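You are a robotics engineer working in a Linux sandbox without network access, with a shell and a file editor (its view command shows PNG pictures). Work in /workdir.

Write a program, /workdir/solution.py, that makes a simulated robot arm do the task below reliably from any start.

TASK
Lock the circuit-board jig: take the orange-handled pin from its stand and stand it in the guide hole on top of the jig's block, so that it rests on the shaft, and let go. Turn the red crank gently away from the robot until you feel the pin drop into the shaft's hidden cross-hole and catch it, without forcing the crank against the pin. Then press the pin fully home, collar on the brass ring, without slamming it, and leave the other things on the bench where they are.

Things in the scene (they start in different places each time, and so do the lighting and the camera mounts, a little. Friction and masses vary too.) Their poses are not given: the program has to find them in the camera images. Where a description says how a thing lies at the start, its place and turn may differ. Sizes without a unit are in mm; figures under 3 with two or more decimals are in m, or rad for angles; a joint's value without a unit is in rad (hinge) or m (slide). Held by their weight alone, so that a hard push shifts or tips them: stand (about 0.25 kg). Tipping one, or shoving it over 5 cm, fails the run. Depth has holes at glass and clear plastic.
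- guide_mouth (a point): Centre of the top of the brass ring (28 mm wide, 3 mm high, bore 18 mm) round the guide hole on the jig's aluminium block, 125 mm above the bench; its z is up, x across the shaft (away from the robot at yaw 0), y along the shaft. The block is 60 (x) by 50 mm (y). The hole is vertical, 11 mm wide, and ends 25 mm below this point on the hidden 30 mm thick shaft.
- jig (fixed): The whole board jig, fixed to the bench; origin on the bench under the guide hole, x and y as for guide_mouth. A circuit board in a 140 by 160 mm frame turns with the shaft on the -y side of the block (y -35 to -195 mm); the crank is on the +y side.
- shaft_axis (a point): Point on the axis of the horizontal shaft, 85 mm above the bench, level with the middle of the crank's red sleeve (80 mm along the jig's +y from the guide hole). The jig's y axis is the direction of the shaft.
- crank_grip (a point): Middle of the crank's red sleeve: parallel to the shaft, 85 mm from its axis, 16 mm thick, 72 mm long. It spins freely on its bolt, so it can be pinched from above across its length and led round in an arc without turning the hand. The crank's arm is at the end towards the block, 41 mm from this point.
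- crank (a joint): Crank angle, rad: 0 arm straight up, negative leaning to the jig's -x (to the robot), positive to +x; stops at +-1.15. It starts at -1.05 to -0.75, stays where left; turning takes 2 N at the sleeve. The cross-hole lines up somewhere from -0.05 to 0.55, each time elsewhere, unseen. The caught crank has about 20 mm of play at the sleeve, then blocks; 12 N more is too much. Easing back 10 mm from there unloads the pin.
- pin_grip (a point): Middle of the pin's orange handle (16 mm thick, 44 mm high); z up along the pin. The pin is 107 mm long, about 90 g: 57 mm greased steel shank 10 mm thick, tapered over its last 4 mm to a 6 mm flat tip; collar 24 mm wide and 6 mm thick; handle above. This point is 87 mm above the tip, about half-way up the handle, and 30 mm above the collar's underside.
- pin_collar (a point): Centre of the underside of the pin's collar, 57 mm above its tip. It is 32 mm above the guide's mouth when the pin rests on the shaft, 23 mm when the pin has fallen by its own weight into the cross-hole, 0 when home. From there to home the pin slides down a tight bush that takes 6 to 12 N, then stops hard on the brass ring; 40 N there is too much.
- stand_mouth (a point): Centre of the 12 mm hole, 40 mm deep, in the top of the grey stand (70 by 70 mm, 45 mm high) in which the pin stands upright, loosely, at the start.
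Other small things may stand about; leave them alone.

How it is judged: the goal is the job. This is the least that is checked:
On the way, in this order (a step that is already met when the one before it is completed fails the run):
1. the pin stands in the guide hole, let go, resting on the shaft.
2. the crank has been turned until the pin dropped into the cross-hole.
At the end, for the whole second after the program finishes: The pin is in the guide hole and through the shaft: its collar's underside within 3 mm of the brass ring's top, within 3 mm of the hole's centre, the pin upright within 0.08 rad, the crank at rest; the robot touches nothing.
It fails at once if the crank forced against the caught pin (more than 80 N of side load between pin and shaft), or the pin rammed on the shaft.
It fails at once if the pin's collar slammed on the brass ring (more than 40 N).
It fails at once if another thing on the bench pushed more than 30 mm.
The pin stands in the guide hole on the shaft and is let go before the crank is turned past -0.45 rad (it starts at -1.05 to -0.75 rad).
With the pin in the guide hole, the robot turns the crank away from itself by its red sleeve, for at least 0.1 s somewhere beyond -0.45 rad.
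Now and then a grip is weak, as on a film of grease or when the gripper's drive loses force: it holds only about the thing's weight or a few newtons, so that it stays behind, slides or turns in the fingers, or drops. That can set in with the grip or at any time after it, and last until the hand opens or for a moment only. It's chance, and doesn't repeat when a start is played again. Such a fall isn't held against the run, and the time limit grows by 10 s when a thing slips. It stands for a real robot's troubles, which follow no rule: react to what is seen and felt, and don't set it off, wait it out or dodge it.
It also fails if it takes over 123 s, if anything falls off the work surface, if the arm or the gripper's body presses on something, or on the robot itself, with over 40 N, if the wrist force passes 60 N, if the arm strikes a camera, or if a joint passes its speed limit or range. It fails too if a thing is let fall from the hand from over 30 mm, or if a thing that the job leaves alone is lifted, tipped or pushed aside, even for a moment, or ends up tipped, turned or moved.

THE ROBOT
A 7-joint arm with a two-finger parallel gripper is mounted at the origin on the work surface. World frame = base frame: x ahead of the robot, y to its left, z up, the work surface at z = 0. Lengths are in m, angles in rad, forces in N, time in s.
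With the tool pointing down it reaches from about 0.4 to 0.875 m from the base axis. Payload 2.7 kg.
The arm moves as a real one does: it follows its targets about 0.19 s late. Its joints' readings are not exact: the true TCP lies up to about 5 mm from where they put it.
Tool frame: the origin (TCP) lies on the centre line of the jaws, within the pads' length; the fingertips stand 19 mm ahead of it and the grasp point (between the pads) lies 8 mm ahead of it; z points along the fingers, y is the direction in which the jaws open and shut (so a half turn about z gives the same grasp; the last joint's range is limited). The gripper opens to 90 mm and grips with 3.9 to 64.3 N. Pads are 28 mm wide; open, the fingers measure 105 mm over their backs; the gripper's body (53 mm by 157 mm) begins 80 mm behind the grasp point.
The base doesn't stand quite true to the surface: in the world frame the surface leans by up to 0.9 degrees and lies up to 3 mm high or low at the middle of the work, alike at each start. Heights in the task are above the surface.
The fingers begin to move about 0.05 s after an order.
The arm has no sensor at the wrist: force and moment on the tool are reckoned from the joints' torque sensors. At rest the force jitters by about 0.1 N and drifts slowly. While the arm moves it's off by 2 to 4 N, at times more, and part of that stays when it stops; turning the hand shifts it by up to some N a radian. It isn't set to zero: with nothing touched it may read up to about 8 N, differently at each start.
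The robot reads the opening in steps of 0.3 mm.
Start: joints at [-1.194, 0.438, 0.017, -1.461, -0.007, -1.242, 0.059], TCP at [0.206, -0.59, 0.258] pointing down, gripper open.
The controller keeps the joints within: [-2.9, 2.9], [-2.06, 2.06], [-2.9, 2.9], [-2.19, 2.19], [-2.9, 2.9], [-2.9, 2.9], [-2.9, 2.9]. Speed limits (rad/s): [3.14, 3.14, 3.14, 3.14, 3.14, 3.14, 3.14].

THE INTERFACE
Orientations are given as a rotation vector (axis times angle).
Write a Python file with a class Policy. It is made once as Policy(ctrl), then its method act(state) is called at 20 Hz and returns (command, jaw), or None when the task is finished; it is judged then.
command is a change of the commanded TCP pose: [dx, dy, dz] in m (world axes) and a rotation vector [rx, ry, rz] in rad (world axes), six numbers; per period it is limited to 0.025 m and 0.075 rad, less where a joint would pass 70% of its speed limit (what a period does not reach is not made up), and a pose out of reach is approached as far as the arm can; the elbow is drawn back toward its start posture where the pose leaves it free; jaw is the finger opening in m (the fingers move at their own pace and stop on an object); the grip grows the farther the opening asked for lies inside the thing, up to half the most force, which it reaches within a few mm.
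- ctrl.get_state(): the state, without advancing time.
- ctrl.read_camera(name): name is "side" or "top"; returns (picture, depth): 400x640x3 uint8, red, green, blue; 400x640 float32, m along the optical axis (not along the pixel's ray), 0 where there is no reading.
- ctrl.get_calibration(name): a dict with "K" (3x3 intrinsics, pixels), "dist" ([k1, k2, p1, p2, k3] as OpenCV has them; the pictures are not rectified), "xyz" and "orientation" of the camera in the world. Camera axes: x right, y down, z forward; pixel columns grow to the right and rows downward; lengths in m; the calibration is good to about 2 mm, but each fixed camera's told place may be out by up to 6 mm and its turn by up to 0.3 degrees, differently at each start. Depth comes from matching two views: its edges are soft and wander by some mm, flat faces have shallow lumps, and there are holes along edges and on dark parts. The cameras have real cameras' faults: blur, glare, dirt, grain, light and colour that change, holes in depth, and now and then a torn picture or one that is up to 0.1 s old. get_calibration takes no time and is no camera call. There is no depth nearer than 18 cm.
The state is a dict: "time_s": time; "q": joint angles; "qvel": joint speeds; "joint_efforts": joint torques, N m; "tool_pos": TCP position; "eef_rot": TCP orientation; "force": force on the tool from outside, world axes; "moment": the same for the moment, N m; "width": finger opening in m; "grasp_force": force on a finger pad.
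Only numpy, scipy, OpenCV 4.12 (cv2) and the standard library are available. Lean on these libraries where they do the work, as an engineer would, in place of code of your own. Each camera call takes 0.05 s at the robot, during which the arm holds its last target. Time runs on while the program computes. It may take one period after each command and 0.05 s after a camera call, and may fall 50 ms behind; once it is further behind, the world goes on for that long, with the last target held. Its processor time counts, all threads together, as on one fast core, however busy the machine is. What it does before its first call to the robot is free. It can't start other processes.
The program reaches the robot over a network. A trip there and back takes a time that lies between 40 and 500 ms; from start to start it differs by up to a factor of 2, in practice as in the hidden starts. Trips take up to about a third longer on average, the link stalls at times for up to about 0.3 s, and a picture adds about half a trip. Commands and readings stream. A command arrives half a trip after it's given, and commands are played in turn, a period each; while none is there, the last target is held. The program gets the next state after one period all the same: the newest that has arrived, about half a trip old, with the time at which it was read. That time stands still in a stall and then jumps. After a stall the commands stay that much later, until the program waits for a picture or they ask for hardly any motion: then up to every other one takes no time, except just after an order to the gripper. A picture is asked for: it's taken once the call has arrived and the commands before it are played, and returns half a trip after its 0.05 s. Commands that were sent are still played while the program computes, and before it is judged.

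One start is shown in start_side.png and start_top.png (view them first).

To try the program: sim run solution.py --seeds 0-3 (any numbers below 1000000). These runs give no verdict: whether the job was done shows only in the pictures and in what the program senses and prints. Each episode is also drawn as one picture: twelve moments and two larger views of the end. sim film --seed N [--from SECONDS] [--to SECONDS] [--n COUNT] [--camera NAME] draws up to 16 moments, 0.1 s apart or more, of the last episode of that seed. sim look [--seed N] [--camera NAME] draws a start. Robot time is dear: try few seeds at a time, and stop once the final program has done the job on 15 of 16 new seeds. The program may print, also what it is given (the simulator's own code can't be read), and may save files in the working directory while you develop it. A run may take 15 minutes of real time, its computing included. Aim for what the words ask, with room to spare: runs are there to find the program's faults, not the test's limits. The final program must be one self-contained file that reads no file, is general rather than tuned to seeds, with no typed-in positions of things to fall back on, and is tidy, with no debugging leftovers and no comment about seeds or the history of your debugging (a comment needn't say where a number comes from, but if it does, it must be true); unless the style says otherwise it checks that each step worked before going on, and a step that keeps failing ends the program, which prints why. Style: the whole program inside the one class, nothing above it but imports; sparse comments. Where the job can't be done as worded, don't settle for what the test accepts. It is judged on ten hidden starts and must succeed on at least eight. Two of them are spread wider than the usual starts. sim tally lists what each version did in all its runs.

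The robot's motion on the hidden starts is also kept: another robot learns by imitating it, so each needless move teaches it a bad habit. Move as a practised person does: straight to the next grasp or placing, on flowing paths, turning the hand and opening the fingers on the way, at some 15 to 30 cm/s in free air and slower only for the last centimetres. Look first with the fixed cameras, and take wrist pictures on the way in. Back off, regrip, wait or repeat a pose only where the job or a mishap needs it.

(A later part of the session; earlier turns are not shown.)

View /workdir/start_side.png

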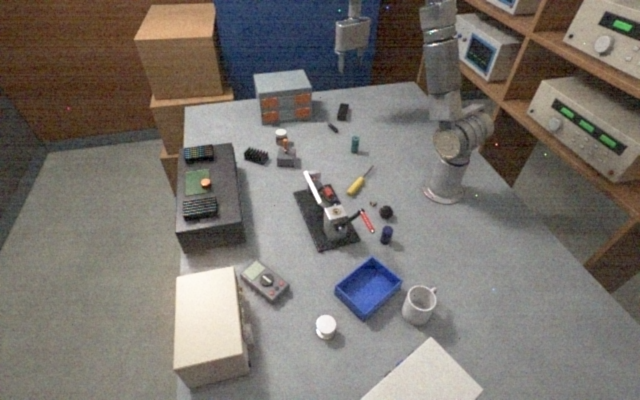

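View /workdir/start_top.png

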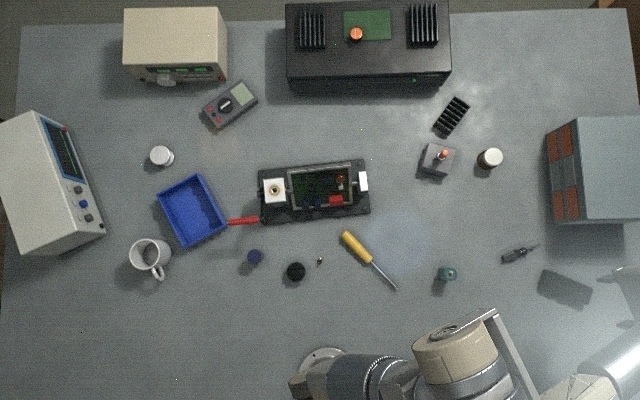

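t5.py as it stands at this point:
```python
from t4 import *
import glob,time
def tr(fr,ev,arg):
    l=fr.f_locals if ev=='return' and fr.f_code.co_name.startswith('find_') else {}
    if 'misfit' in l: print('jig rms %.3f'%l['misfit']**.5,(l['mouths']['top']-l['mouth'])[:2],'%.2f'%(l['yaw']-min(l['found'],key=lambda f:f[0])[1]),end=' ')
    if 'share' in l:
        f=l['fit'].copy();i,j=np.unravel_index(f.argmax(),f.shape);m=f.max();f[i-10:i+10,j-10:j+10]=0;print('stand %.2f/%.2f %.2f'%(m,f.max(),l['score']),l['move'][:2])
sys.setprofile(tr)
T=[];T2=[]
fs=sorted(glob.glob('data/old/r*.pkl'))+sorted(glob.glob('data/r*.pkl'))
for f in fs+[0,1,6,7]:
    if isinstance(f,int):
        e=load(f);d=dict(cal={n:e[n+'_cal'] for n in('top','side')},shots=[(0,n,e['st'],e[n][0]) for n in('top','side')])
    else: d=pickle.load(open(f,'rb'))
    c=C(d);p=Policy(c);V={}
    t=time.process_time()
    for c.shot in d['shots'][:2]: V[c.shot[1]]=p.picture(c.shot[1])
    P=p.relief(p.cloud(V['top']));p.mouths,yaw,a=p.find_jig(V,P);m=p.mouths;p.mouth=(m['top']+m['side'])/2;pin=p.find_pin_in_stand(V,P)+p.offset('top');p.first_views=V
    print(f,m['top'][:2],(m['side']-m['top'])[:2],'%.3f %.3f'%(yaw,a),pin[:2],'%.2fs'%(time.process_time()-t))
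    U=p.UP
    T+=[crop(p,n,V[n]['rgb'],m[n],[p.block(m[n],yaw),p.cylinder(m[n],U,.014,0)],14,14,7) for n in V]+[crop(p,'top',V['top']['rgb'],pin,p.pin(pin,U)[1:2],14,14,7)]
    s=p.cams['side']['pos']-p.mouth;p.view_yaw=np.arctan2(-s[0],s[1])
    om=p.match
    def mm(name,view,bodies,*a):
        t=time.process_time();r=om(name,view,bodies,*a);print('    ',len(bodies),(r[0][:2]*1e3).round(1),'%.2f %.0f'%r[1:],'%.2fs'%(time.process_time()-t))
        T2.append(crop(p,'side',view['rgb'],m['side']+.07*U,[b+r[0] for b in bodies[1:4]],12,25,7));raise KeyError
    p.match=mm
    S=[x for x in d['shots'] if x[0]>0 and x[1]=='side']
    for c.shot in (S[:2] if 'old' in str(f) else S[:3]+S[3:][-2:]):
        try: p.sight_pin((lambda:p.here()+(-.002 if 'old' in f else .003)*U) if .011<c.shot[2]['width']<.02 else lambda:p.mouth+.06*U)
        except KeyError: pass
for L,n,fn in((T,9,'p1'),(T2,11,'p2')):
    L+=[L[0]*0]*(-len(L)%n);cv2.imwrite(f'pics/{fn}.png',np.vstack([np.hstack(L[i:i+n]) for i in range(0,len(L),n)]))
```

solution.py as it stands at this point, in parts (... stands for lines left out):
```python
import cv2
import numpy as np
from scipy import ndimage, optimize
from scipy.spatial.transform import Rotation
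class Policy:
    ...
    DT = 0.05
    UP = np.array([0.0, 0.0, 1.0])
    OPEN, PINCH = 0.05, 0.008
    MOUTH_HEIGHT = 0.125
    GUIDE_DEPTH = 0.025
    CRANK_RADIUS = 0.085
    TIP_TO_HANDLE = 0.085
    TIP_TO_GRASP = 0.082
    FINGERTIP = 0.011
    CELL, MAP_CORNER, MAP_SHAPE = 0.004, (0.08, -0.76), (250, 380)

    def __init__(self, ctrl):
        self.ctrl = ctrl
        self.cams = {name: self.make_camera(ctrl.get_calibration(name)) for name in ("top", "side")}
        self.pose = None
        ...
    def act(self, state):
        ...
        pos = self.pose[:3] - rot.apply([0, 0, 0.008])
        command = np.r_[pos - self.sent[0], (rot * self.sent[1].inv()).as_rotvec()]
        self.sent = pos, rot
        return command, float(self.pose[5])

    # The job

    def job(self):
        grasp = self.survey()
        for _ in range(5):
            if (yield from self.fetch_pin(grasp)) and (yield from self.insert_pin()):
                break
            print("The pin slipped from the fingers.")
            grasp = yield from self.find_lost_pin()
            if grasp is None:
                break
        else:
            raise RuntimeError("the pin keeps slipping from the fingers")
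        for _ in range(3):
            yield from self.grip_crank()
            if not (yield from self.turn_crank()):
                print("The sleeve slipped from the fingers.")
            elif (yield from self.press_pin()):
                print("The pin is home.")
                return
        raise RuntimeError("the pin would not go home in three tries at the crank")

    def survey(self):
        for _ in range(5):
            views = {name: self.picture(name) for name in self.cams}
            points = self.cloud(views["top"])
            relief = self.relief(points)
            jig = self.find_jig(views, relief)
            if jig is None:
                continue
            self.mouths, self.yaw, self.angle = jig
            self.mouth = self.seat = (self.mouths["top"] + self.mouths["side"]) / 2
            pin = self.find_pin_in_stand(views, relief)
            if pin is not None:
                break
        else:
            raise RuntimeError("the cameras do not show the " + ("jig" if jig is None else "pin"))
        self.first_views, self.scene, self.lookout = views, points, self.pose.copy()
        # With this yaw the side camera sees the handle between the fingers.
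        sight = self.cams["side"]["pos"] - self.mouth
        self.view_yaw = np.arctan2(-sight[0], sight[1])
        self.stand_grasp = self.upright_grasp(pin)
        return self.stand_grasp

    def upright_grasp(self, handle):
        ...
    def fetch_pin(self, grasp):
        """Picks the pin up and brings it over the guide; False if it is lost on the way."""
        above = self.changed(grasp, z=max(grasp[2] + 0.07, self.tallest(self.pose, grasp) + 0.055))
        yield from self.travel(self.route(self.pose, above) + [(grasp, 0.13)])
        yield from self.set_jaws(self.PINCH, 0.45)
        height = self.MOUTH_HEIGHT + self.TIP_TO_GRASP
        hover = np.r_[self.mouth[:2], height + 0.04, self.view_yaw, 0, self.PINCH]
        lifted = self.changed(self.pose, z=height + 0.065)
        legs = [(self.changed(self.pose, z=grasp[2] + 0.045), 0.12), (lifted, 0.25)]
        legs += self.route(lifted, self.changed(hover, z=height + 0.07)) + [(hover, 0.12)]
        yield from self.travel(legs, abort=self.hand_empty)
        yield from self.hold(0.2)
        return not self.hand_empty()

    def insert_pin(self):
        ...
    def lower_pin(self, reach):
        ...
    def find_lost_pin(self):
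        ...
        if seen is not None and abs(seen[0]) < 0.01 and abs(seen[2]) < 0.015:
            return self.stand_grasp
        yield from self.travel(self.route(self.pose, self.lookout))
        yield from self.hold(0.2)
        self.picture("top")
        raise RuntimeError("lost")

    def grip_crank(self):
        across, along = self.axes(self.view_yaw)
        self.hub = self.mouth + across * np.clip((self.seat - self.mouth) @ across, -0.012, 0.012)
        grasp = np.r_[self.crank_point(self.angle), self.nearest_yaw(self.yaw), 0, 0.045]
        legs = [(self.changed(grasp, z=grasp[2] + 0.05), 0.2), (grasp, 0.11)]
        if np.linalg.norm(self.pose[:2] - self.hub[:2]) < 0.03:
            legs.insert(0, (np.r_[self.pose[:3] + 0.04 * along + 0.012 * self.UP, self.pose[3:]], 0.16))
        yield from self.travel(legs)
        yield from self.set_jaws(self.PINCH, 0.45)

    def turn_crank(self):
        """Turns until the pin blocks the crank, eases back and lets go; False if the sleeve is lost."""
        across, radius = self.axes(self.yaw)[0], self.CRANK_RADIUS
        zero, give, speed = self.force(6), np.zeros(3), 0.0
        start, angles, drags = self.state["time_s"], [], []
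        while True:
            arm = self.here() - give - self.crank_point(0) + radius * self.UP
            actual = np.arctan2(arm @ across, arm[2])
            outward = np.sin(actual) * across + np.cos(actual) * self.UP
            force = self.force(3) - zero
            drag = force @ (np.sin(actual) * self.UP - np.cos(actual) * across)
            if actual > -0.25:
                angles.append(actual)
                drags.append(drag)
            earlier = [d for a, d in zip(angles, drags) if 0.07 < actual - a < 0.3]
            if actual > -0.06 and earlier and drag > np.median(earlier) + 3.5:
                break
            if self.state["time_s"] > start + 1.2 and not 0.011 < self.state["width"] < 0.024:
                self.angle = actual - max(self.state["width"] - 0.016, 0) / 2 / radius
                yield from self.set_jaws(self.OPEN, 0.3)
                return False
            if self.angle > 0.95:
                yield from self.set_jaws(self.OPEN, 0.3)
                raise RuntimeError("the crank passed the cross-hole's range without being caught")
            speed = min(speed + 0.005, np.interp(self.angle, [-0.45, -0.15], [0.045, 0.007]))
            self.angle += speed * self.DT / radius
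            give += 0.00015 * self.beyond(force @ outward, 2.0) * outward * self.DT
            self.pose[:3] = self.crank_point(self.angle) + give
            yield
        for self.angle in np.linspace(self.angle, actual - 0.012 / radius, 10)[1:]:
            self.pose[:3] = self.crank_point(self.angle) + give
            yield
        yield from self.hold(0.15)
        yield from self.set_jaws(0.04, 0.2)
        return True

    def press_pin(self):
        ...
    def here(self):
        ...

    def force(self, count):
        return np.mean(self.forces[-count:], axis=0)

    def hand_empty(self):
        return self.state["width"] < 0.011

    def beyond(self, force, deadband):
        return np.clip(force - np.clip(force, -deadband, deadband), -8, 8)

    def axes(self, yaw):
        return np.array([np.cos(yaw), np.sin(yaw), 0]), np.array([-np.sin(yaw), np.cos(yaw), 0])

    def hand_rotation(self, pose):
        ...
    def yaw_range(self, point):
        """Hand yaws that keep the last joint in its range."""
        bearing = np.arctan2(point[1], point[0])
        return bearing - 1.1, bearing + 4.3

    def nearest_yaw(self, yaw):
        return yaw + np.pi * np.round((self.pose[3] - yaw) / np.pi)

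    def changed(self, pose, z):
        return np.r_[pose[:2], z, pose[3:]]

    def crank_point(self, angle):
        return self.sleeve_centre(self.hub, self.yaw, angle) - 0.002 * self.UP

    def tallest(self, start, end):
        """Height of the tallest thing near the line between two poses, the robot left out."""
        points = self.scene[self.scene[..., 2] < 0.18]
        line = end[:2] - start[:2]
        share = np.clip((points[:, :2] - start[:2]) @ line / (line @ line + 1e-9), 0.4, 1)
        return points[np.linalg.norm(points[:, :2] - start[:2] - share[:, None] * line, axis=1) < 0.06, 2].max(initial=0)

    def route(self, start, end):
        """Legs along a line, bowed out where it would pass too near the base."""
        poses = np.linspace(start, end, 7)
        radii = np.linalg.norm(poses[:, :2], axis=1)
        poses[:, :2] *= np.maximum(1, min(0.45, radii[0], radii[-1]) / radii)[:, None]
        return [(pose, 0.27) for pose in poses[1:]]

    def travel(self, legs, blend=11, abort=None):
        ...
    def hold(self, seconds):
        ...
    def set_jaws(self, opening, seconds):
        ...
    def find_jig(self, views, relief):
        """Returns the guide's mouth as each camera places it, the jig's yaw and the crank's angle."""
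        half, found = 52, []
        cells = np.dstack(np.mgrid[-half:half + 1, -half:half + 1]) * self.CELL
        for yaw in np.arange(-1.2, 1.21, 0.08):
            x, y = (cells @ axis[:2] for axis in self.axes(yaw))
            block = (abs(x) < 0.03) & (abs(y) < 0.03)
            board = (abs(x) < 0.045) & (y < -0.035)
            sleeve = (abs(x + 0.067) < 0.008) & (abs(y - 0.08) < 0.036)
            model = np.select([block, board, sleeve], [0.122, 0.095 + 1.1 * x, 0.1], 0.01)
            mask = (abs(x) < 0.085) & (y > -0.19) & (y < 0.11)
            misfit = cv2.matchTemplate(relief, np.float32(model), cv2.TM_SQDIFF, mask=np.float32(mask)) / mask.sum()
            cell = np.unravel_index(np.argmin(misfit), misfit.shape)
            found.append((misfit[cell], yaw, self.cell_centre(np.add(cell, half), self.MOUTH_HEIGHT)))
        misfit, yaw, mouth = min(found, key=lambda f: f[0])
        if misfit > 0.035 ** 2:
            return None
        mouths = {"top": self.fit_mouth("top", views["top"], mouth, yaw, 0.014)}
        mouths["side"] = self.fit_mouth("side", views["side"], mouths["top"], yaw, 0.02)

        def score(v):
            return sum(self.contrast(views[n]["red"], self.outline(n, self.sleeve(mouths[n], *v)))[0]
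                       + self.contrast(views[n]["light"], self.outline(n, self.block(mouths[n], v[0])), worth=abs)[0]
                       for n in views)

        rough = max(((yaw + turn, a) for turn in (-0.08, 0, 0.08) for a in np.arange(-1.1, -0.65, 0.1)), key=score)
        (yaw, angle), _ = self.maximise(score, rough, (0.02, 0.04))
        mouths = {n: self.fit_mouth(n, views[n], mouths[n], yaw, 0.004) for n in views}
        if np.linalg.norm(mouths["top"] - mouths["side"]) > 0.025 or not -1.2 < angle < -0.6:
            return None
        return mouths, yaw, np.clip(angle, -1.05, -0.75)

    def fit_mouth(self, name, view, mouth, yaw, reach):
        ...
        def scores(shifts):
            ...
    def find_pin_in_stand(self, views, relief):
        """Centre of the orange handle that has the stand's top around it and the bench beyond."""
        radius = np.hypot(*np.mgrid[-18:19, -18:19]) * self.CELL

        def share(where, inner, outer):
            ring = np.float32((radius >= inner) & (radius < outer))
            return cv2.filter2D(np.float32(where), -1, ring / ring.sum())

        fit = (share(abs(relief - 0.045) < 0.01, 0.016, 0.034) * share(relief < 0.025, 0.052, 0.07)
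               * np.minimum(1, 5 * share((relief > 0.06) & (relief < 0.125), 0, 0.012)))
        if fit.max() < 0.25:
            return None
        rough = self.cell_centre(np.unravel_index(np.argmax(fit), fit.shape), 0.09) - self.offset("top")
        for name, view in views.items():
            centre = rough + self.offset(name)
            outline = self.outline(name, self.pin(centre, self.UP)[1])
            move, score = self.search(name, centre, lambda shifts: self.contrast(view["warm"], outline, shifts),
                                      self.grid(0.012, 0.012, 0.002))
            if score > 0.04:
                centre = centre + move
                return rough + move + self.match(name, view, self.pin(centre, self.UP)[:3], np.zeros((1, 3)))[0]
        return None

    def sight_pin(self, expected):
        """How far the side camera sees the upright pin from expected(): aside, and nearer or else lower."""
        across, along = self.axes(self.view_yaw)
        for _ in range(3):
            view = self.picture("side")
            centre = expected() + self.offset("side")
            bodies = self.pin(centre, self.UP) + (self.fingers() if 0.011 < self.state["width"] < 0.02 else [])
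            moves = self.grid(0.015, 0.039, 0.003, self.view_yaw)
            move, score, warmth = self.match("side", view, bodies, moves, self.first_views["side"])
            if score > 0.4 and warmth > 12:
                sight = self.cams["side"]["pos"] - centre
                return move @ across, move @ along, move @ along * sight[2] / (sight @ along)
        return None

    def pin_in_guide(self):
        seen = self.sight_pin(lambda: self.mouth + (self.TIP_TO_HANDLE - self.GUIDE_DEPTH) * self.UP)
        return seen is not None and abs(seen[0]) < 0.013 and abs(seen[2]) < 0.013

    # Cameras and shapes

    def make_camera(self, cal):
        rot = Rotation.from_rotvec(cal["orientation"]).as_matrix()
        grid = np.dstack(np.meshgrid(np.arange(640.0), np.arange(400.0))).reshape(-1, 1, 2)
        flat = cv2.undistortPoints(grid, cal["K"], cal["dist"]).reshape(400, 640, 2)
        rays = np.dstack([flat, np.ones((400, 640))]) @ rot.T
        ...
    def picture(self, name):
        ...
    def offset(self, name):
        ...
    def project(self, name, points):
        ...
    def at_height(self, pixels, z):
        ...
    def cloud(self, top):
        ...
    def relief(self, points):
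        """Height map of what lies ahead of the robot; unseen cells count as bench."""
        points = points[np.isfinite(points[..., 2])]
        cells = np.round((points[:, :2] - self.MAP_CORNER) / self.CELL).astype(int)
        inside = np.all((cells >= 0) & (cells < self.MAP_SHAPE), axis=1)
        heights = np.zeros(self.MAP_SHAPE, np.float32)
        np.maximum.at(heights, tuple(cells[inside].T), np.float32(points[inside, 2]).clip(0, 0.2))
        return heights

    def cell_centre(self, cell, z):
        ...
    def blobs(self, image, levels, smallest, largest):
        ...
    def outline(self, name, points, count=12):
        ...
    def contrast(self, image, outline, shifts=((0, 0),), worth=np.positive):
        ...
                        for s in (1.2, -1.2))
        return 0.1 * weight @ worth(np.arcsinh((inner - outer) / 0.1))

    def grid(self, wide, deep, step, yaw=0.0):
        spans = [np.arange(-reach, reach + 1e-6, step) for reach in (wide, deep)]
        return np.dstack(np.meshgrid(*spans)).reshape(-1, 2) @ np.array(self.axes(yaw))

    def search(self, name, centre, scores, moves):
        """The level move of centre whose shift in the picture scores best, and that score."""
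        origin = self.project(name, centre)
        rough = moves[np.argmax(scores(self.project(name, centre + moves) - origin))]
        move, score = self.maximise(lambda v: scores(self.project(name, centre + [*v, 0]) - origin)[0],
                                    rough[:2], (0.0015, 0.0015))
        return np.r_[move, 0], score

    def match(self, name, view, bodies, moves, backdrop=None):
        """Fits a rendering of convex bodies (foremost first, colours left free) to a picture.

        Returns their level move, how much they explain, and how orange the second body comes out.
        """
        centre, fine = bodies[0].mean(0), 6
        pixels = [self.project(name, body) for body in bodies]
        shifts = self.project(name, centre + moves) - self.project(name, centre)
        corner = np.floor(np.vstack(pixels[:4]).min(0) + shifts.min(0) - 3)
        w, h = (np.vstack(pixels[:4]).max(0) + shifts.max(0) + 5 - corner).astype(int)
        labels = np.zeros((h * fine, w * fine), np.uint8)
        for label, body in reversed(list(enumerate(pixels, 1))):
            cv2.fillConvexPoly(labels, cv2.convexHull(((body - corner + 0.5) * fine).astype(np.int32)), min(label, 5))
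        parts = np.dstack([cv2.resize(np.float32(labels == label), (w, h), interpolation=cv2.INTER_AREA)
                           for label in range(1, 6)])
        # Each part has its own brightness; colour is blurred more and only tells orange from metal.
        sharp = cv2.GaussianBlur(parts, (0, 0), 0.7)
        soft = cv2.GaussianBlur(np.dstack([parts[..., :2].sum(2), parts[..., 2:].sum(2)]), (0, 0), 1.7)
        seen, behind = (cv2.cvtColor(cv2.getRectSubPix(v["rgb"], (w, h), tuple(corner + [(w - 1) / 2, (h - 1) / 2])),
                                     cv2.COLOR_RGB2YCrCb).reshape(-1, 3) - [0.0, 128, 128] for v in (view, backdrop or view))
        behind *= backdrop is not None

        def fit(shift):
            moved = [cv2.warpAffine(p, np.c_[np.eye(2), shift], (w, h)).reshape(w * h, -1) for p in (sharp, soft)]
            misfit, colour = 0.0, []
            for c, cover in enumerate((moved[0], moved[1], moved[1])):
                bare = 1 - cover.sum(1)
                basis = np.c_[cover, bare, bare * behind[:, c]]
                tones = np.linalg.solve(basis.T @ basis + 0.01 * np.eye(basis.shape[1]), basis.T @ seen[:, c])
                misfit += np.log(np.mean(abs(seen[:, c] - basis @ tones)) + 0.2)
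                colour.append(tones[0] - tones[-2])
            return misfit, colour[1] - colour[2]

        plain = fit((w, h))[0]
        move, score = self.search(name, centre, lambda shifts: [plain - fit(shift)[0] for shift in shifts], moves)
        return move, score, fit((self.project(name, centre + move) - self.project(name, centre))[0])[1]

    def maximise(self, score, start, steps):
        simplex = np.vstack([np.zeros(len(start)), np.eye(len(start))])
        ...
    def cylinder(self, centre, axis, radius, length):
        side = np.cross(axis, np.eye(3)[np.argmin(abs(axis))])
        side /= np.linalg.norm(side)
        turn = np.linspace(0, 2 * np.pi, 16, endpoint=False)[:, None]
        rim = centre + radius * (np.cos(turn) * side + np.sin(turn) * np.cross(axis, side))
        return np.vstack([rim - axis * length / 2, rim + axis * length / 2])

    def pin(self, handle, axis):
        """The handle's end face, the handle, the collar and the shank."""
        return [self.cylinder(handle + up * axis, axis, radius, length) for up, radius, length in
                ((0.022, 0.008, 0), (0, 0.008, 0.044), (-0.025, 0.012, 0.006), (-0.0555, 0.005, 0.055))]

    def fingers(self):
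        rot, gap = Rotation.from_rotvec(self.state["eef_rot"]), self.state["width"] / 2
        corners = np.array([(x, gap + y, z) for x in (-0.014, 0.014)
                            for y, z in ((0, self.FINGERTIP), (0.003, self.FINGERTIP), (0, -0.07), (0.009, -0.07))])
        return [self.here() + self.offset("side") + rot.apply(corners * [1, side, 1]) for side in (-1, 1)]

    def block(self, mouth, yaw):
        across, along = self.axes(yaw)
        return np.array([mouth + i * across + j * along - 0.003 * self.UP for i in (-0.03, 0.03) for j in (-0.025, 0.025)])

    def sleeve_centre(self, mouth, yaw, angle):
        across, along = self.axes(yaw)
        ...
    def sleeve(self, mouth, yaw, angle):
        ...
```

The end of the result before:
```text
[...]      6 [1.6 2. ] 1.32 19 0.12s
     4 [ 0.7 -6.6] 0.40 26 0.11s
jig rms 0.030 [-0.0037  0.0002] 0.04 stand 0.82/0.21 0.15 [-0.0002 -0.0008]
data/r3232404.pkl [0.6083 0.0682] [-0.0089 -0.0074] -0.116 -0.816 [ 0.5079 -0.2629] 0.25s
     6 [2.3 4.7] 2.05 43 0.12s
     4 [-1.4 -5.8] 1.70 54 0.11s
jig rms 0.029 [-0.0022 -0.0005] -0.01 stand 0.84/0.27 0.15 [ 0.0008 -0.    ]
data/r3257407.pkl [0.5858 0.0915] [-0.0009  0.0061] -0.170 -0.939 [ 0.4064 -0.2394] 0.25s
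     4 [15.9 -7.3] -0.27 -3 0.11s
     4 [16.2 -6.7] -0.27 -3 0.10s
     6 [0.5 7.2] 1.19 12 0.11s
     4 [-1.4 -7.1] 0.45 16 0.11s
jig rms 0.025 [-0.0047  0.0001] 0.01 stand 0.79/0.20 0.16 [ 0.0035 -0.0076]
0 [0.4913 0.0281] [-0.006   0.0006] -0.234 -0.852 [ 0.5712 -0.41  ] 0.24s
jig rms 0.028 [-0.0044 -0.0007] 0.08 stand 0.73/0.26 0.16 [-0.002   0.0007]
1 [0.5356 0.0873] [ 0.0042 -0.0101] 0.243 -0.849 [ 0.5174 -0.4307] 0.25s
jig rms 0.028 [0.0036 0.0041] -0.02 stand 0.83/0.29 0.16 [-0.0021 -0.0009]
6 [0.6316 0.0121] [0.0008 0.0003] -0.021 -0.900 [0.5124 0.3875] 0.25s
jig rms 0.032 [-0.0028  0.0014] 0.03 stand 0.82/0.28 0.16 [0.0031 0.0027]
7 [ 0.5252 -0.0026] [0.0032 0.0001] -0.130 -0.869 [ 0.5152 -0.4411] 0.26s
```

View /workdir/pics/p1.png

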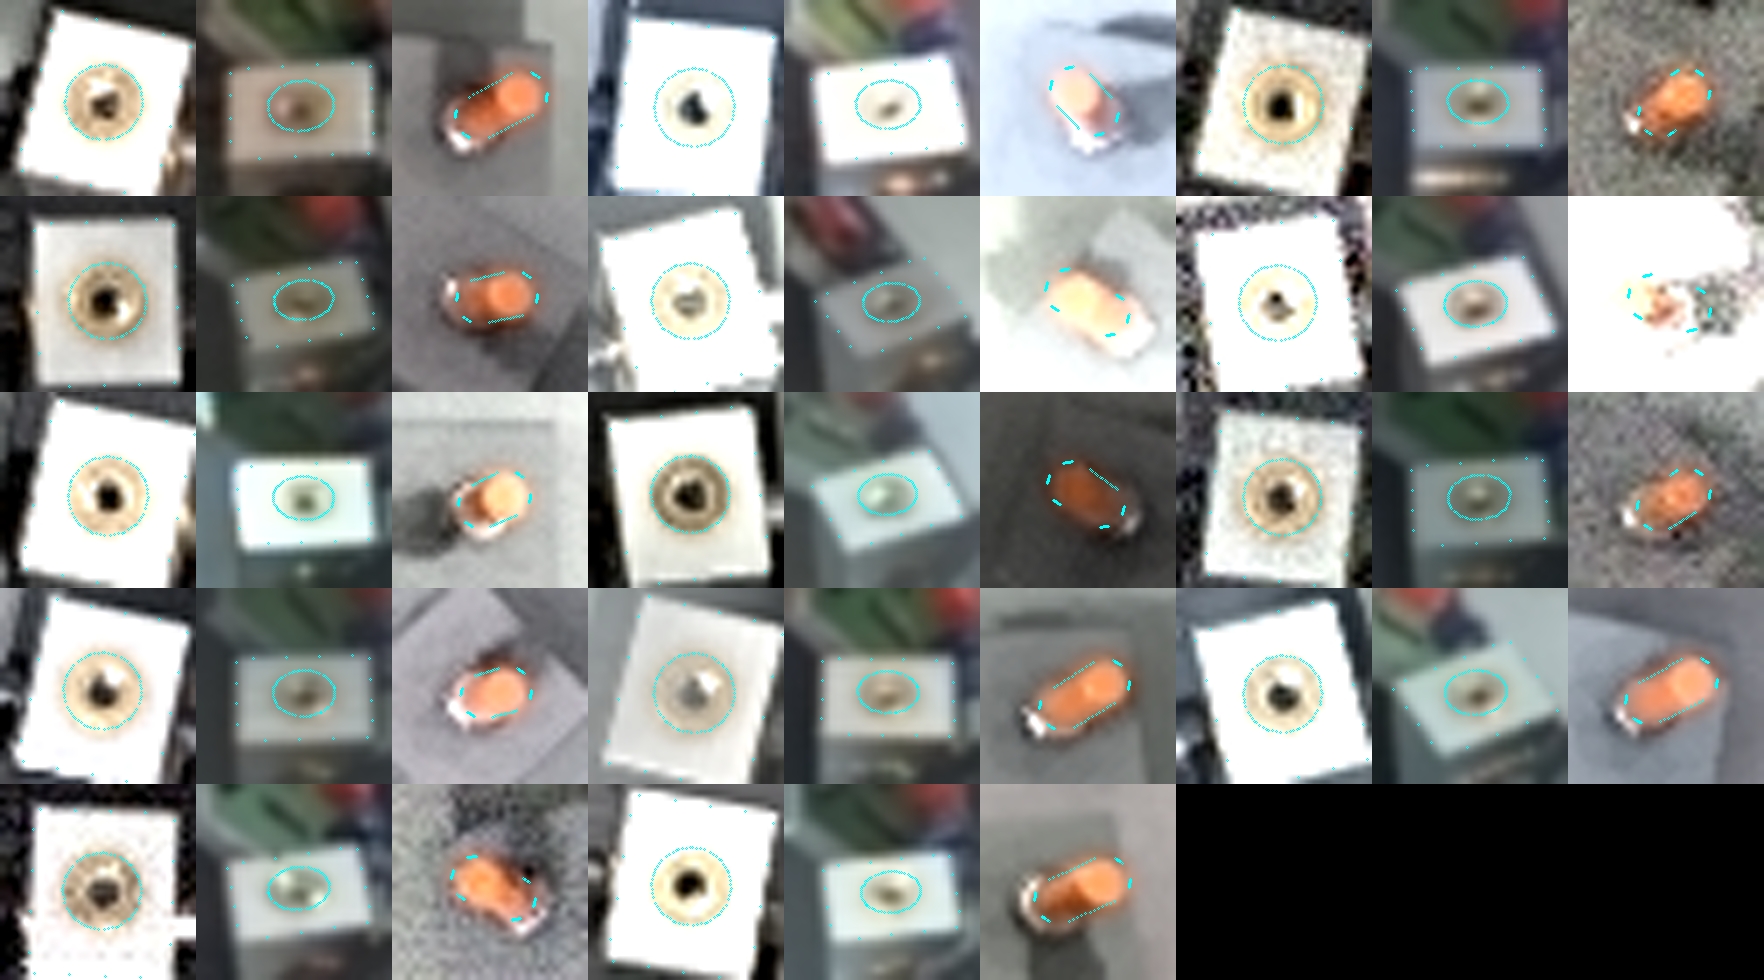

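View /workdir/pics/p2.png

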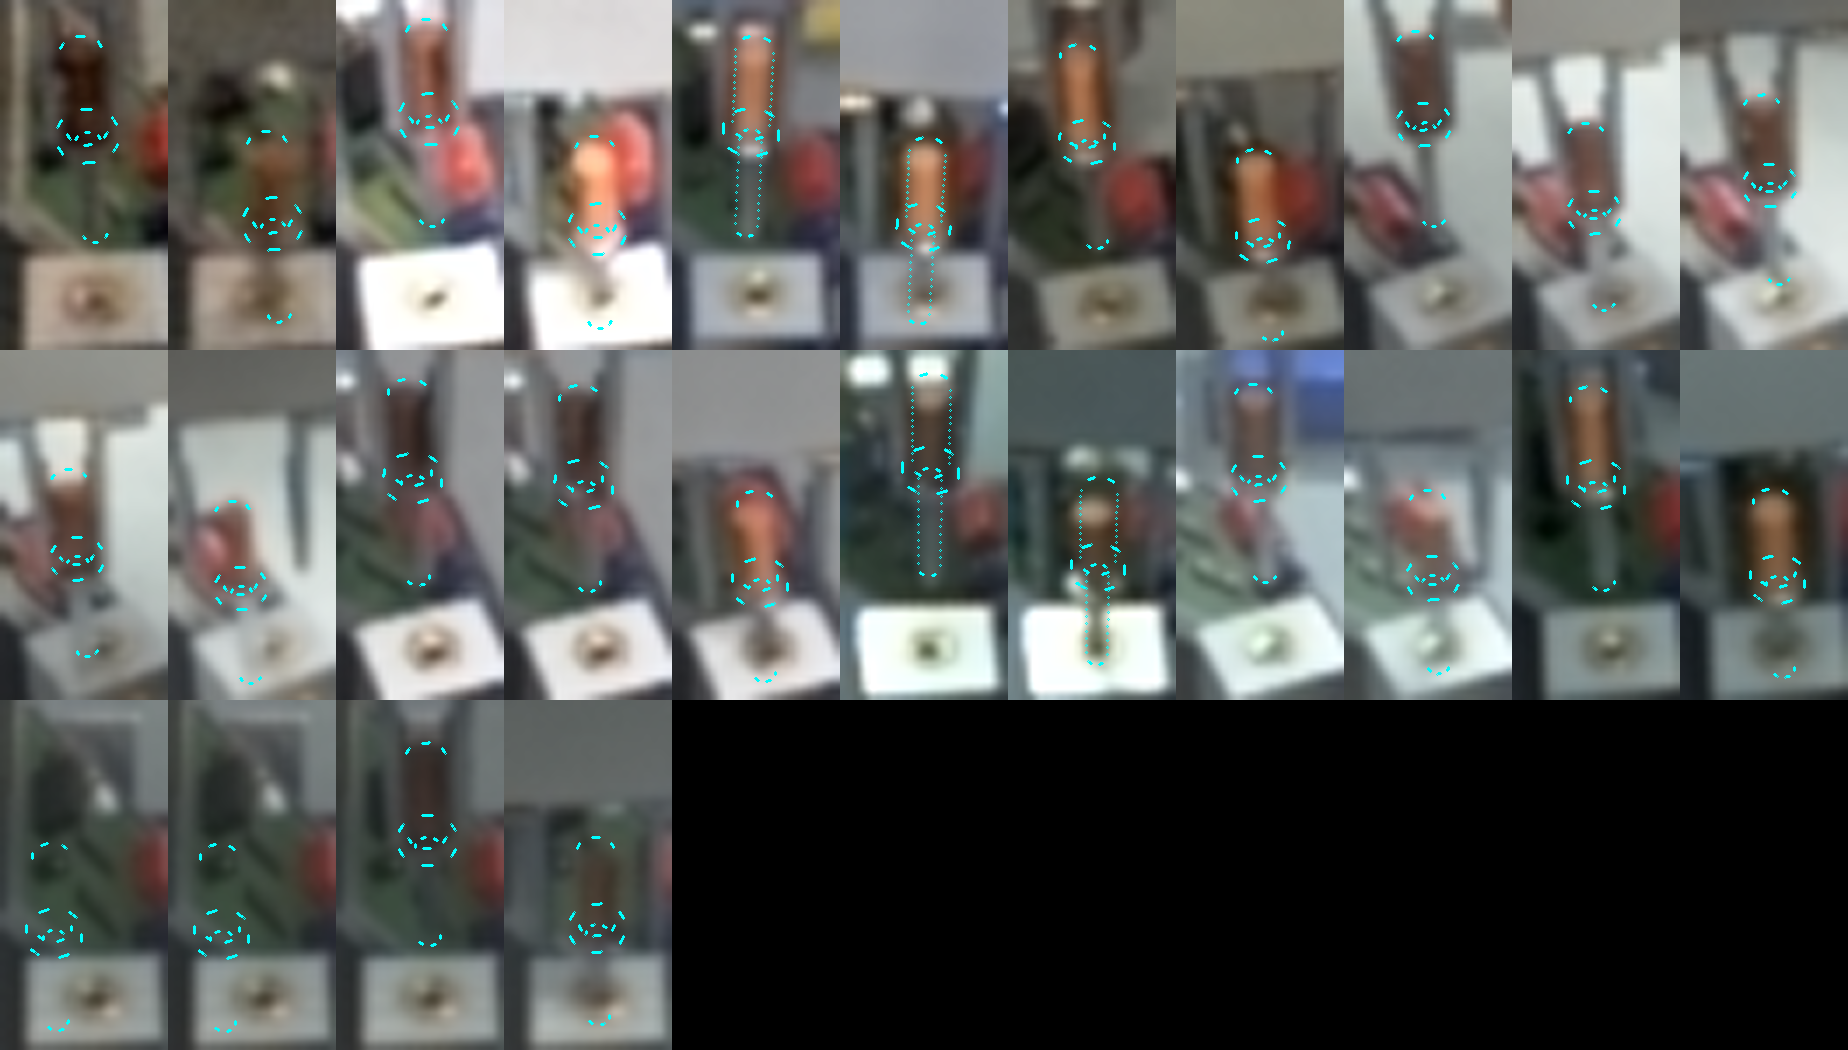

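```bash
cd /workdir; python3 - <<'E'
s=open('solution.py').read()
def cut(a,b,new):
    global s
    i=s.index(a);j=s.index(b,i);s=s[:i]+new+s[j:]
def rep(a,b):
    global s
    assert a in s,a
    s=s.replace(a,b)
cut('    def job(self)','        for _ in range(3):\n            yield from self.grip','''    def job(self):
        handle = self.survey()
        plan = self.upright_grasp(handle)
        for attempt in range(5):
            if (yield from self.fetch_pin(*plan)) and (yield from self.insert_pin()):
                break
            print("The pin slipped from the fingers.")
            if self.near(self.mouth) and self.pin_in_guide():
                break
            if attempt or not (self.near(handle) and self.pin_in_stand(handle)):
                plan = yield from self.find_lost_pin()
        else:
            raise RuntimeError("the pin keeps slipping from the fingers")
''')
cut('        self.stand_grasp = self.upright','    def grip_crank','''        return pin

    def upright_grasp(self, handle):
        """Returns the grasp pose, the handle's centre and the hand's tilt that holds the pin upright."""
        point = handle - 0.003 * self.UP
        return np.r_[point, np.clip(self.view_yaw, *self.yaw_range(point)), 0, self.OPEN], handle, 0.0

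    def lying_grasp(self, handle, axis, points):
        """As upright_grasp, with the hand leaning back over the handle so that it can swing the pin upright."""
        low, high = self.yaw_range(handle)
        others = points[(points[..., 2] > handle[2]) & (points[..., 2] < 0.2)] - handle
        others = others[np.linalg.norm(others - np.clip(others @ axis, -0.085, 0.022)[:, None] * axis, axis=1) > 0.018]
        for lean in (0.8, 0.5):
            for side in (-1, 1):
                yaw = low + (np.arctan2(side * axis[0], -side * axis[1]) - low) % (2 * np.pi)
                grasp = np.r_[handle + 0.003 * axis + 0.009 * self.UP, yaw, side * lean, 0.04]
                x, y, z = self.hand_rotation(grasp).inv().apply(others + handle - grasp[:3]).T
                hits = np.where(z > -0.075, (abs(x) < 0.018) & (abs(y) < 0.03) & (z < 0.012),
                                (abs(x) < 0.033) & (abs(y) < 0.085))
                if yaw < high and hits.sum() < 8 and 0.35 < np.hypot(*handle[:2]) < 0.87:
                    return grasp, handle, side * (lean - np.pi / 2)
        raise RuntimeError("the dropped pin lies where the hand cannot take it")

    def fetch_pin(self, grasp, handle, tilt):
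        """Picks the pin up and brings it over the guide; False if it is lost on the way."""
        above = self.at(grasp, z=max(grasp[2] + 0.07, self.tallest(self.pose, grasp) + 0.055))
        yield from self.travel(self.route(self.pose, above) + [(self.at(grasp, z=grasp[2] + 0.04), 0.22), (grasp, 0.11)])
        yield from self.set_jaws(self.PINCH, 0.45)
        hover = np.r_[self.mouth, self.view_yaw + np.pi * (tilt < 0), tilt, self.PINCH]
        turn = self.hand_rotation(hover) * self.hand_rotation(grasp).inv()
        self.to_tip = turn.apply(handle - grasp[:3]) - self.TIP_TO_HANDLE * self.UP
        hover[:3] += 0.04 * self.UP - self.to_tip
        lifted = self.at(self.pose, z=hover[2] + 0.025)
        legs = [(self.at(self.pose, z=grasp[2] + 0.045), 0.12), (lifted, 0.25)]
        legs += self.route(lifted, self.at(hover, z=hover[2] + 0.03)) + [(hover, 0.12)]
        yield from self.travel(legs, abort=self.hand_empty)
        yield from self.hold(0.2)
        return not self.hand_empty()

    def insert_pin(self):
        """Stands the held pin on the shaft and lets go; False if the pin is lost."""
        across, along = self.axes(self.view_yaw)
        lowest = self.MOUTH_HEIGHT - self.to_tip[2] - self.GUIDE_DEPTH - 0.012
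        for attempt, nudge in enumerate((0, 0, 0.006, -0.006, 0.012, -0.012)):
            seen = self.sight_pin(lambda: self.here() + self.to_tip + self.TIP_TO_HANDLE * self.UP)
            if self.hand_empty():
                return False
            # The side view confounds nearer with lower until a touch has fixed the tip's height.
            aside, nearer, lower = seen or (0, 0, 0)
            if attempt:
                nearer = np.clip(nearer, -0.014, 0.014)
            elif lower > 0.008:
                self.to_tip[2], nearer = self.to_tip[2] - lower, 0
            else:
                nearer = np.clip(0.6 * nearer, -0.007, 0.003)
            aim = self.mouth - self.to_tip - aside * across + (nudge - nearer) * along + 0.006 * self.UP
            yield from self.travel([(np.r_[aim, self.pose[3:]], 0.08)], blend=7)
            depth = yield from self.lower_pin(lowest)
            if self.hand_empty() or depth > self.GUIDE_DEPTH - 0.006 or self.pin_in_guide(0.01):
                self.seat = self.here()
                yield from self.set_jaws(self.OPEN, 0.35)
                return self.pin_in_guide()
            print("The pin missed the guide hole.")
            self.to_tip[2] += min(depth, 0.002)
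            clear = self.MOUTH_HEIGHT - self.to_tip[2] + 0.015
            yield from self.travel([(self.at(self.pose, z=clear), 0.06)], blend=7)
            yield from self.hold(0.25)
        raise RuntimeError("the held pin could not be brought into the guide hole")

    def lower_pin(self, lowest):
        """Lowers the pin, giving way sideways, until it rests; returns the tip's depth below the mouth."""
        zero, blocked = self.force(8), 0.0
        level = self.MOUTH_HEIGHT - self.to_tip[2]
        for _ in range(round(15 / self.DT)):
            depth = level - self.here()[2]
            force = self.force(2) - zero
            if depth < -0.004 and force[2] < 3:
                zero = self.force(12)
            if force[2] > 4.5:
                blocked += self.DT
                if blocked > (0.5 if depth < 0.001 else 1.5) or depth > self.GUIDE_DEPTH - 0.006:
                    break
                self.pose[2] = max(self.pose[2], self.here()[2] - 0.001)
            else:
                blocked = max(0.0, blocked - self.DT / 2)
                speed = np.interp(level - self.pose[2], [0.003, 0.006, 0.019, 0.023], [0.008, 0.014, 0.014, 0.004])
                self.pose[2] -= speed * self.DT
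            if self.pose[2] < lowest or self.hand_empty():
                break
            self.pose[:2] += 0.0005 * self.beyond(force[:2], 1.5) * self.DT
            yield
        self.pose[2] = self.here()[2]
        return depth

    def find_lost_pin(self):
        """Looks until the pin is seen at rest, moving the arm out of the view if need be; returns a grasp for it."""
        last, moved = None, False
        for _ in range(15):
            views = {name: self.picture(name) for name in self.cams}
            points = self.cloud(views["top"])
            handle = self.find_pin_in_stand(views, self.relief(points))
            if handle is not None:
                return self.upright_grasp(handle)
            lying = self.find_lying_pin(views["top"], points)
            if lying and last and np.linalg.norm(lying[0] - last[0]) < 0.002:
                return self.lying_grasp(*lying, points)
            last = lying
            if not lying and not moved:
                yield from self.travel(self.route(self.pose, self.lookout))
                yield from self.hold(0.2)
                moved = True
        raise RuntimeError("the dropped pin is nowhere seen at rest")

''')
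rep("    TIP_TO_GRASP = 0.082\n","")
s=s.replace("self.changed(","self.at(").replace("def changed(","def at(")
rep('''    def beyond(''','''    def near(self, point):
        return np.linalg.norm(self.pose[:2] - point[:2]) < 0.04

    def beyond(''')
rep("if np.linalg.norm(self.pose[:2] - self.hub[:2]) < 0.03:","if self.near(self.hub):")
rep('''        """Legs along a line, bowed out where it would pass too near the base."""
        poses = np.linspace(start, end, 7)
''','''        """Legs along a line, bowed out where it would pass too near the base."""
        poses = np.linspace(start, end, 7)
''')
rep("(line @ line + 1e-9), 0.4, 1)","(line @ line + 1e-9), 0, 1)")
rep("across, radius = self.axes(self.yaw)[0], self.CRANK_RADIUS","(across, along), radius = self.axes(self.yaw), self.CRANK_RADIUS")
rep("            self.pose[:3] = self.crank_point(self.angle) + give\n            yield\n        for self.angle","            give += 0.0003 * self.beyond(force @ along, 2.0) * along * self.DT\n            self.pose[:3] = self.crank_point(self.angle) + give\n            yield\n        for self.angle")
rep("misfit > 0.035 ** 2","misfit > 0.045 ** 2")
rep("if fit.max() < 0.25:","if fit.max() < 0.4:")
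cut("        for name, view in views.items():\n            centre = rough","    # Cameras and shapes",'''        places = {}
        for name, view in views.items():
            move, score = self.fit_handle(name, view, rough)
            if score > 0.03:
                bodies = self.pin(rough + move + self.offset(name), self.UP)[:3]
                places[name] = rough + move + self.match(name, view, bodies, np.zeros((1, 3)))[0].clip(-0.004, 0.004)
        if not places:
            return None
        patch = cv2.getRectSubPix(views["top"]["light"], (7, 7), tuple(self.project("top", rough + self.offset("top"))[0]))
        if "top" in places and patch.mean() < 0.8:
            return places["top"]
        # Under glare the top picture alone is not to be trusted.
        return np.median([rough, *places.values()], axis=0)

    def fit_handle(self, name, view, handle):
        centre = handle + self.offset(name)
        outline = self.outline(name, self.pin(centre, self.UP)[1])
        return self.search(name, centre, lambda shifts: self.contrast(view["warm"], outline, shifts),
                           self.grid(0.012, 0.012, 0.002))

    def find_lying_pin(self, top, points):
        """Handle centre and tip-to-handle direction of a level pin that was not in the first picture."""
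        before, found = self.first_views["top"], []

        def trial(centre, heading):
            move, score, warmth = self.match("top", top, self.pin(centre, self.axes(heading)[0]), np.zeros((1, 3)), before)
            return score * (warmth > 8), centre + move, heading

        for blob in self.blobs(np.minimum(top["warm"] - before["warm"], top["warm"] + 0.05), (0.25, 0.1), 50, 450):
            support = self.scene[blob][:, 2]
            if np.mean(points[blob][:, 2] < 0.07) < 0.3 or np.mean(support < 0.05) < 0.3:
                continue
            flat = self.at_height(blob, np.nanmedian(support) * (np.nanmedian(support) > 0.005) + 0.012)
            x, y = np.linalg.eigh(np.cov(flat[:, :2].T))[1][:, 1]
            found += [trial(flat.mean(0), np.arctan2(y, x) + flip + turn) for flip in (0, np.pi) for turn in (-0.12, 0, 0.12)]
        score, centre, heading = max(found, key=lambda f: f[0], default=(0, None, None))
        if score < 0.7:
            return None
        _, centre, heading = max((trial(centre, heading + turn) for turn in np.linspace(-0.08, 0.08, 5)), key=lambda f: f[0])
        return centre - self.offset("top"), self.axes(heading)[0]

    def sight_pin(self, expected, shank=0.055):
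        """How far the side camera sees the upright pin's handle from expected(): aside, and nearer or else lower."""
        across, along = self.axes(self.view_yaw)
        for _ in range(2):
            view = self.picture("side")
            centre = expected() + self.offset("side")
            bodies = self.pin(centre, self.UP, shank) + self.hand()
            moves = self.grid(0.015, 0.039, 0.003, self.view_yaw)
            move, score, warmth = self.match("side", view, bodies, moves, self.first_views["side"])
            if score > 0.25 and warmth > 6:
                sight = self.cams["side"]["pos"] - centre
                return move @ across, move @ along, move @ along * sight[2] / (sight @ along)
        return None

    def pin_in_guide(self, slack=0.016):
        for _ in range(2):
            seen = self.sight_pin(lambda: self.mouth + (self.TIP_TO_HANDLE - self.GUIDE_DEPTH) * self.UP, 0.03)
            if seen is None or seen[2] < -0.02:
                break
            if abs(seen[0]) < 0.013 and -slack < seen[2] < 0.016:
                return True
        return False

    def pin_in_stand(self, handle):
        now, before = (self.fit_handle("side", view, handle)[1] for view in (self.picture("side"), self.first_views["side"]))
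        return now > 0.6 * before

''')
rep("def pin(self, handle, axis):","def pin(self, handle, axis, shank=0.055):");rep("(-0.0555, 0.005, 0.055)","(-0.028 - shank / 2, 0.005, shank)")
cut("    def fingers(self)","    def block(",'''    def hand(self):
        """The fingers and the gripper's body, where the side camera would place them."""
        rot, gap = Rotation.from_rotvec(self.state["eef_rot"]), self.state["width"] / 2
        finger = np.array([(x, gap + y, z) for x in (-0.014, 0.014)
                           for y, z in ((0, self.FINGERTIP), (0.003, self.FINGERTIP), (0, -0.08), (0.009, -0.08))])
        body = np.array([(x, y, z) for x in (-0.026, 0.026) for y in (-0.078, 0.078) for z in (-0.08, -0.16)])
        return [self.here() + self.offset("side") + rot.apply(part) for part in (finger, finger * [1, -1, 1], body)]

''')
rep("moved = [cv2.warpAffine(p, np.c_[np.eye(2), shift], (w, h)).reshape(w * h, -1) for p in (sharp, soft)]","moved = [cv2.warpAffine(p * shown, np.c_[np.eye(2), shift], (w, h), borderMode=cv2.BORDER_REPLICATE)\n                     .reshape(w * h, -1) for p in (sharp, soft)]")
rep("def fit(shift):","def fit(shift, shown=1):");rep("plain = fit((w, h))[0]","plain = fit((0, 0), shown=0)[0]")
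rep("how orange the second body comes out","how orange the first two come out")
rep("        return heights\n","        return cv2.morphologyEx(heights, cv2.MORPH_CLOSE, np.ones((3, 3)))\n")
open('solution.py','w').write(s)
t=open('t5.py').read()
t=t.replace("else lambda:p.mouth+.06*U)","else lambda:p.mouth+.06*U,.055 if .011<c.shot[2]['width']<.02 else .03)").replace("l['move'][:2])","[((v-l['rough'])[:2]*1e3).round(1).tolist() for v in l['places'].values()],'%.2f'%l['patch'].mean())")
t=t.replace("    if 'share'","    if 'misfit' in l: print('decoy %.3f'%min([f[0]**.5 for f in l['found'] if np.linalg.norm(f[2]-l['mouth'])>.04]+[1]),end=' ')\n    if 'share'")
open('t5.py','w').write(t)
w=open('wrap.txt').read()
w=w[:w.index('    def search')]+'''    def match(s,name,view,bodies,*a):
        r=super().match(name,view,bodies,*a)
        if len(bodies)>4: print('t%.1f'%s.state['time_s'],(r[0][:2]*1e3).round(1),'%.2f %.0f'%r[1:],end=' | ')
        return r
'''
open('wrap.txt','w').write(w)
E
export OMP_NUM_THREADS=1 OPENBLAS_NUM_THREADS=1; python3 t5.py
```

```text
jig rms 0.025 [-0.0041 -0.008 ] 0.03 decoy 0.038 stand 0.73/0.40 0.09 [[0.2, 5.8], [2.9, 14.5]] 0.58
data/old/r2900265.pkl [0.5999 0.132 ] [0.0041 0.0014] -0.212 -0.981 [ 0.5442 -0.4382] 0.25s
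     7 [-0.5  4.2] 1.31 25 0.11s
     7 [-5.5 -4.6] 0.98 38 0.11s
jig rms 0.026 [-0.0031 -0.0015] -0.01 decoy 0.040 stand 0.77/0.29 0.11 [[-1.3, -1.2], [-5.3, -5.0]] 0.85
data/old/r2989882.pkl [0.5209 0.1345] [ 0.0014 -0.0008] -0.087 -0.937 [0.5467 0.2628] 0.25s
     7 [-2.2 -3.6] 2.55 46 0.12s
     7 [-0.2 -3.5] 1.93 82 0.10s
jig rms 0.029 [-0.0012  0.0028] -0.04 decoy 0.038 stand 0.84/0.31 0.12 [[3.9, -0.7], [1.7, -0.1]] 0.52
data/old/r3003898.pkl [0.4708 0.0668] [0.0031 0.0063] -0.198 -0.785 [ 0.5679 -0.2407] 0.26s
     7 [ 5.6 -2.5] 1.87 64 0.11s
     7 [ 2.8 -3.8] 1.98 74 0.10s
jig rms 0.030 [-0.0072 -0.0008] 0.06 decoy 0.038 stand 0.88/0.29 0.11 [[-0.9, 0.5], [-2.0, 0.3]] 0.53
data/old/r3134145.pkl [ 0.6168 -0.0208] [-0.0024 -0.0019] 0.058 -0.809 [ 0.4031 -0.3115] 0.25s
     7 [2.7 2.9] 2.64 64 0.11s
     7 [ 3.6 -1.6] 2.80 68 0.10s
jig rms 0.027 [ 0.0027 -0.0002] 0.02 decoy 0.042 stand 0.89/0.37 0.11 [[0.9, 0.9], [-3.3, -3.3]] 0.88
data/r2958945.pkl [ 0.5707 -0.0642] [ 0.0122 -0.0064] 0.264 -0.885 [0.544 0.416] 0.24s
     7 [-0.6 -6.3] 1.91 22 0.10s
     7 [0.4 2.1] 1.48 27 0.10s
     7 [-1.3 -0.4] 2.15 28 0.11s
     7 [-1.9 -8.6] 1.65 30 0.10s
     7 [ 8.5 -3.9] 1.38 35 0.10s
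jig rms 0.029 [-0.009   0.0031] -0.01 decoy 0.038 stand 0.83/0.21 0.13 [[-2.7, -3.2], [-6.7, -5.8]] 0.89
data/r2993295.pkl [0.619  0.0751] [-0.0045  0.0063] 0.154 -0.798 [0.4253 0.3888] 0.24s
     7 [5.5 2.5] 2.01 13 0.11s
     7 [4.8 4.7] 1.95 15 0.11s
     7 [ 2.2 -3.3] 2.12 58 0.11s
jig rms 0.027 [-0.0039  0.0018] -0.02 decoy 0.040 stand 0.86/0.26 0.09 [[0.6, 4.7], [-2.7, -3.3]] 0.79
data/r3086116.pkl [0.4761 0.0778] [ 0.0022 -0.0059] -0.185 -0.775 [ 0.4366 -0.2353] 0.25s
     7 [-0.5 -1.1] 2.10 21 0.11s
     7 [-0.8 -3.8] 1.52 28 0.10s
jig rms 0.033 [0.0022 0.0002] -0.09 decoy 0.037 stand 0.77/0.27 0.11 [[1.2, -2.2], [-0.0, -1.7]] 0.29
data/r3209623.pkl [ 0.5782 -0.0118] [-0.0052 -0.0089] 0.149 -0.750 [0.5212 0.3418] 0.24s
     7 [1.2 1.9] 1.95 21 0.10s
     7 [ 1.3 -4.6] 1.44 22 0.10s
jig rms 0.030 [-0.0037  0.0002] 0.04 decoy 0.038 stand 0.83/0.25 0.12 [[-0.1, 1.0], [-0.9, 0.8]] 0.55
data/r3232404.pkl [0.6083 0.0682] [-0.0089 -0.0074] -0.116 -0.816 [ 0.5079 -0.263 ] 0.24s
     7 [2.3 4.6] 2.11 43 0.12s
     7 [-0.1 -3.6] 2.65 52 0.10s
jig rms 0.027 [-0.0022 -0.0005] -0.01 decoy 0.039 stand 0.85/0.28 0.10 [[-1.6, 0.5], [-2.7, -0.8]] 0.68
data/r3257407.pkl [0.5858 0.0915] [-0.0009  0.0061] -0.170 -0.939 [ 0.4064 -0.2395] 0.24s
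     7 [-3.6 -6.5] -0.17 -1 0.10s
     7 [ 8.4 -6.9] -0.19 -2 0.10s
     7 [0.5 7.1] 1.21 11 0.10s
     7 [ 0.5 -0.9] 1.41 16 0.10s
jig rms 0.024 [-0.0047  0.0001] 0.01 decoy 0.039 stand 0.84/0.21 0.11 [[-0.8, -2.1], [-1.5, 3.6]] 0.57
0 [0.4913 0.0281] [-0.006   0.0006] -0.234 -0.852 [ 0.5712 -0.4101] 0.24s
jig rms 0.029 [-0.0044 -0.0048] 0.08 decoy 0.039 stand 0.76/0.30 0.11 [[-2.6, 5.2], [-5.6, 2.0]] 0.68
1 [0.5356 0.0872] [ 0.0041 -0.0101] 0.243 -0.849 [ 0.5174 -0.4308] 0.24s
jig rms 0.025 [-0.0004  0.0041] -0.02 decoy 0.039 stand 0.86/0.30 0.12 [[-3.6, -0.5], [-2.3, -0.3]] 0.59
6 [0.6316 0.0121] [0.0008 0.0003] -0.020 -0.898 [0.5124 0.3875] 0.24s
jig rms 0.030 [-0.0068 -0.0106] -0.05 decoy 0.040 stand 0.88/0.29 0.11 [[3.1, 2.9], [1.5, 1.8]] 0.53
7 [ 0.5252 -0.0026] [ 0.0032 -0.    ] -0.129 -0.869 [ 0.5151 -0.4411] 0.24s
```

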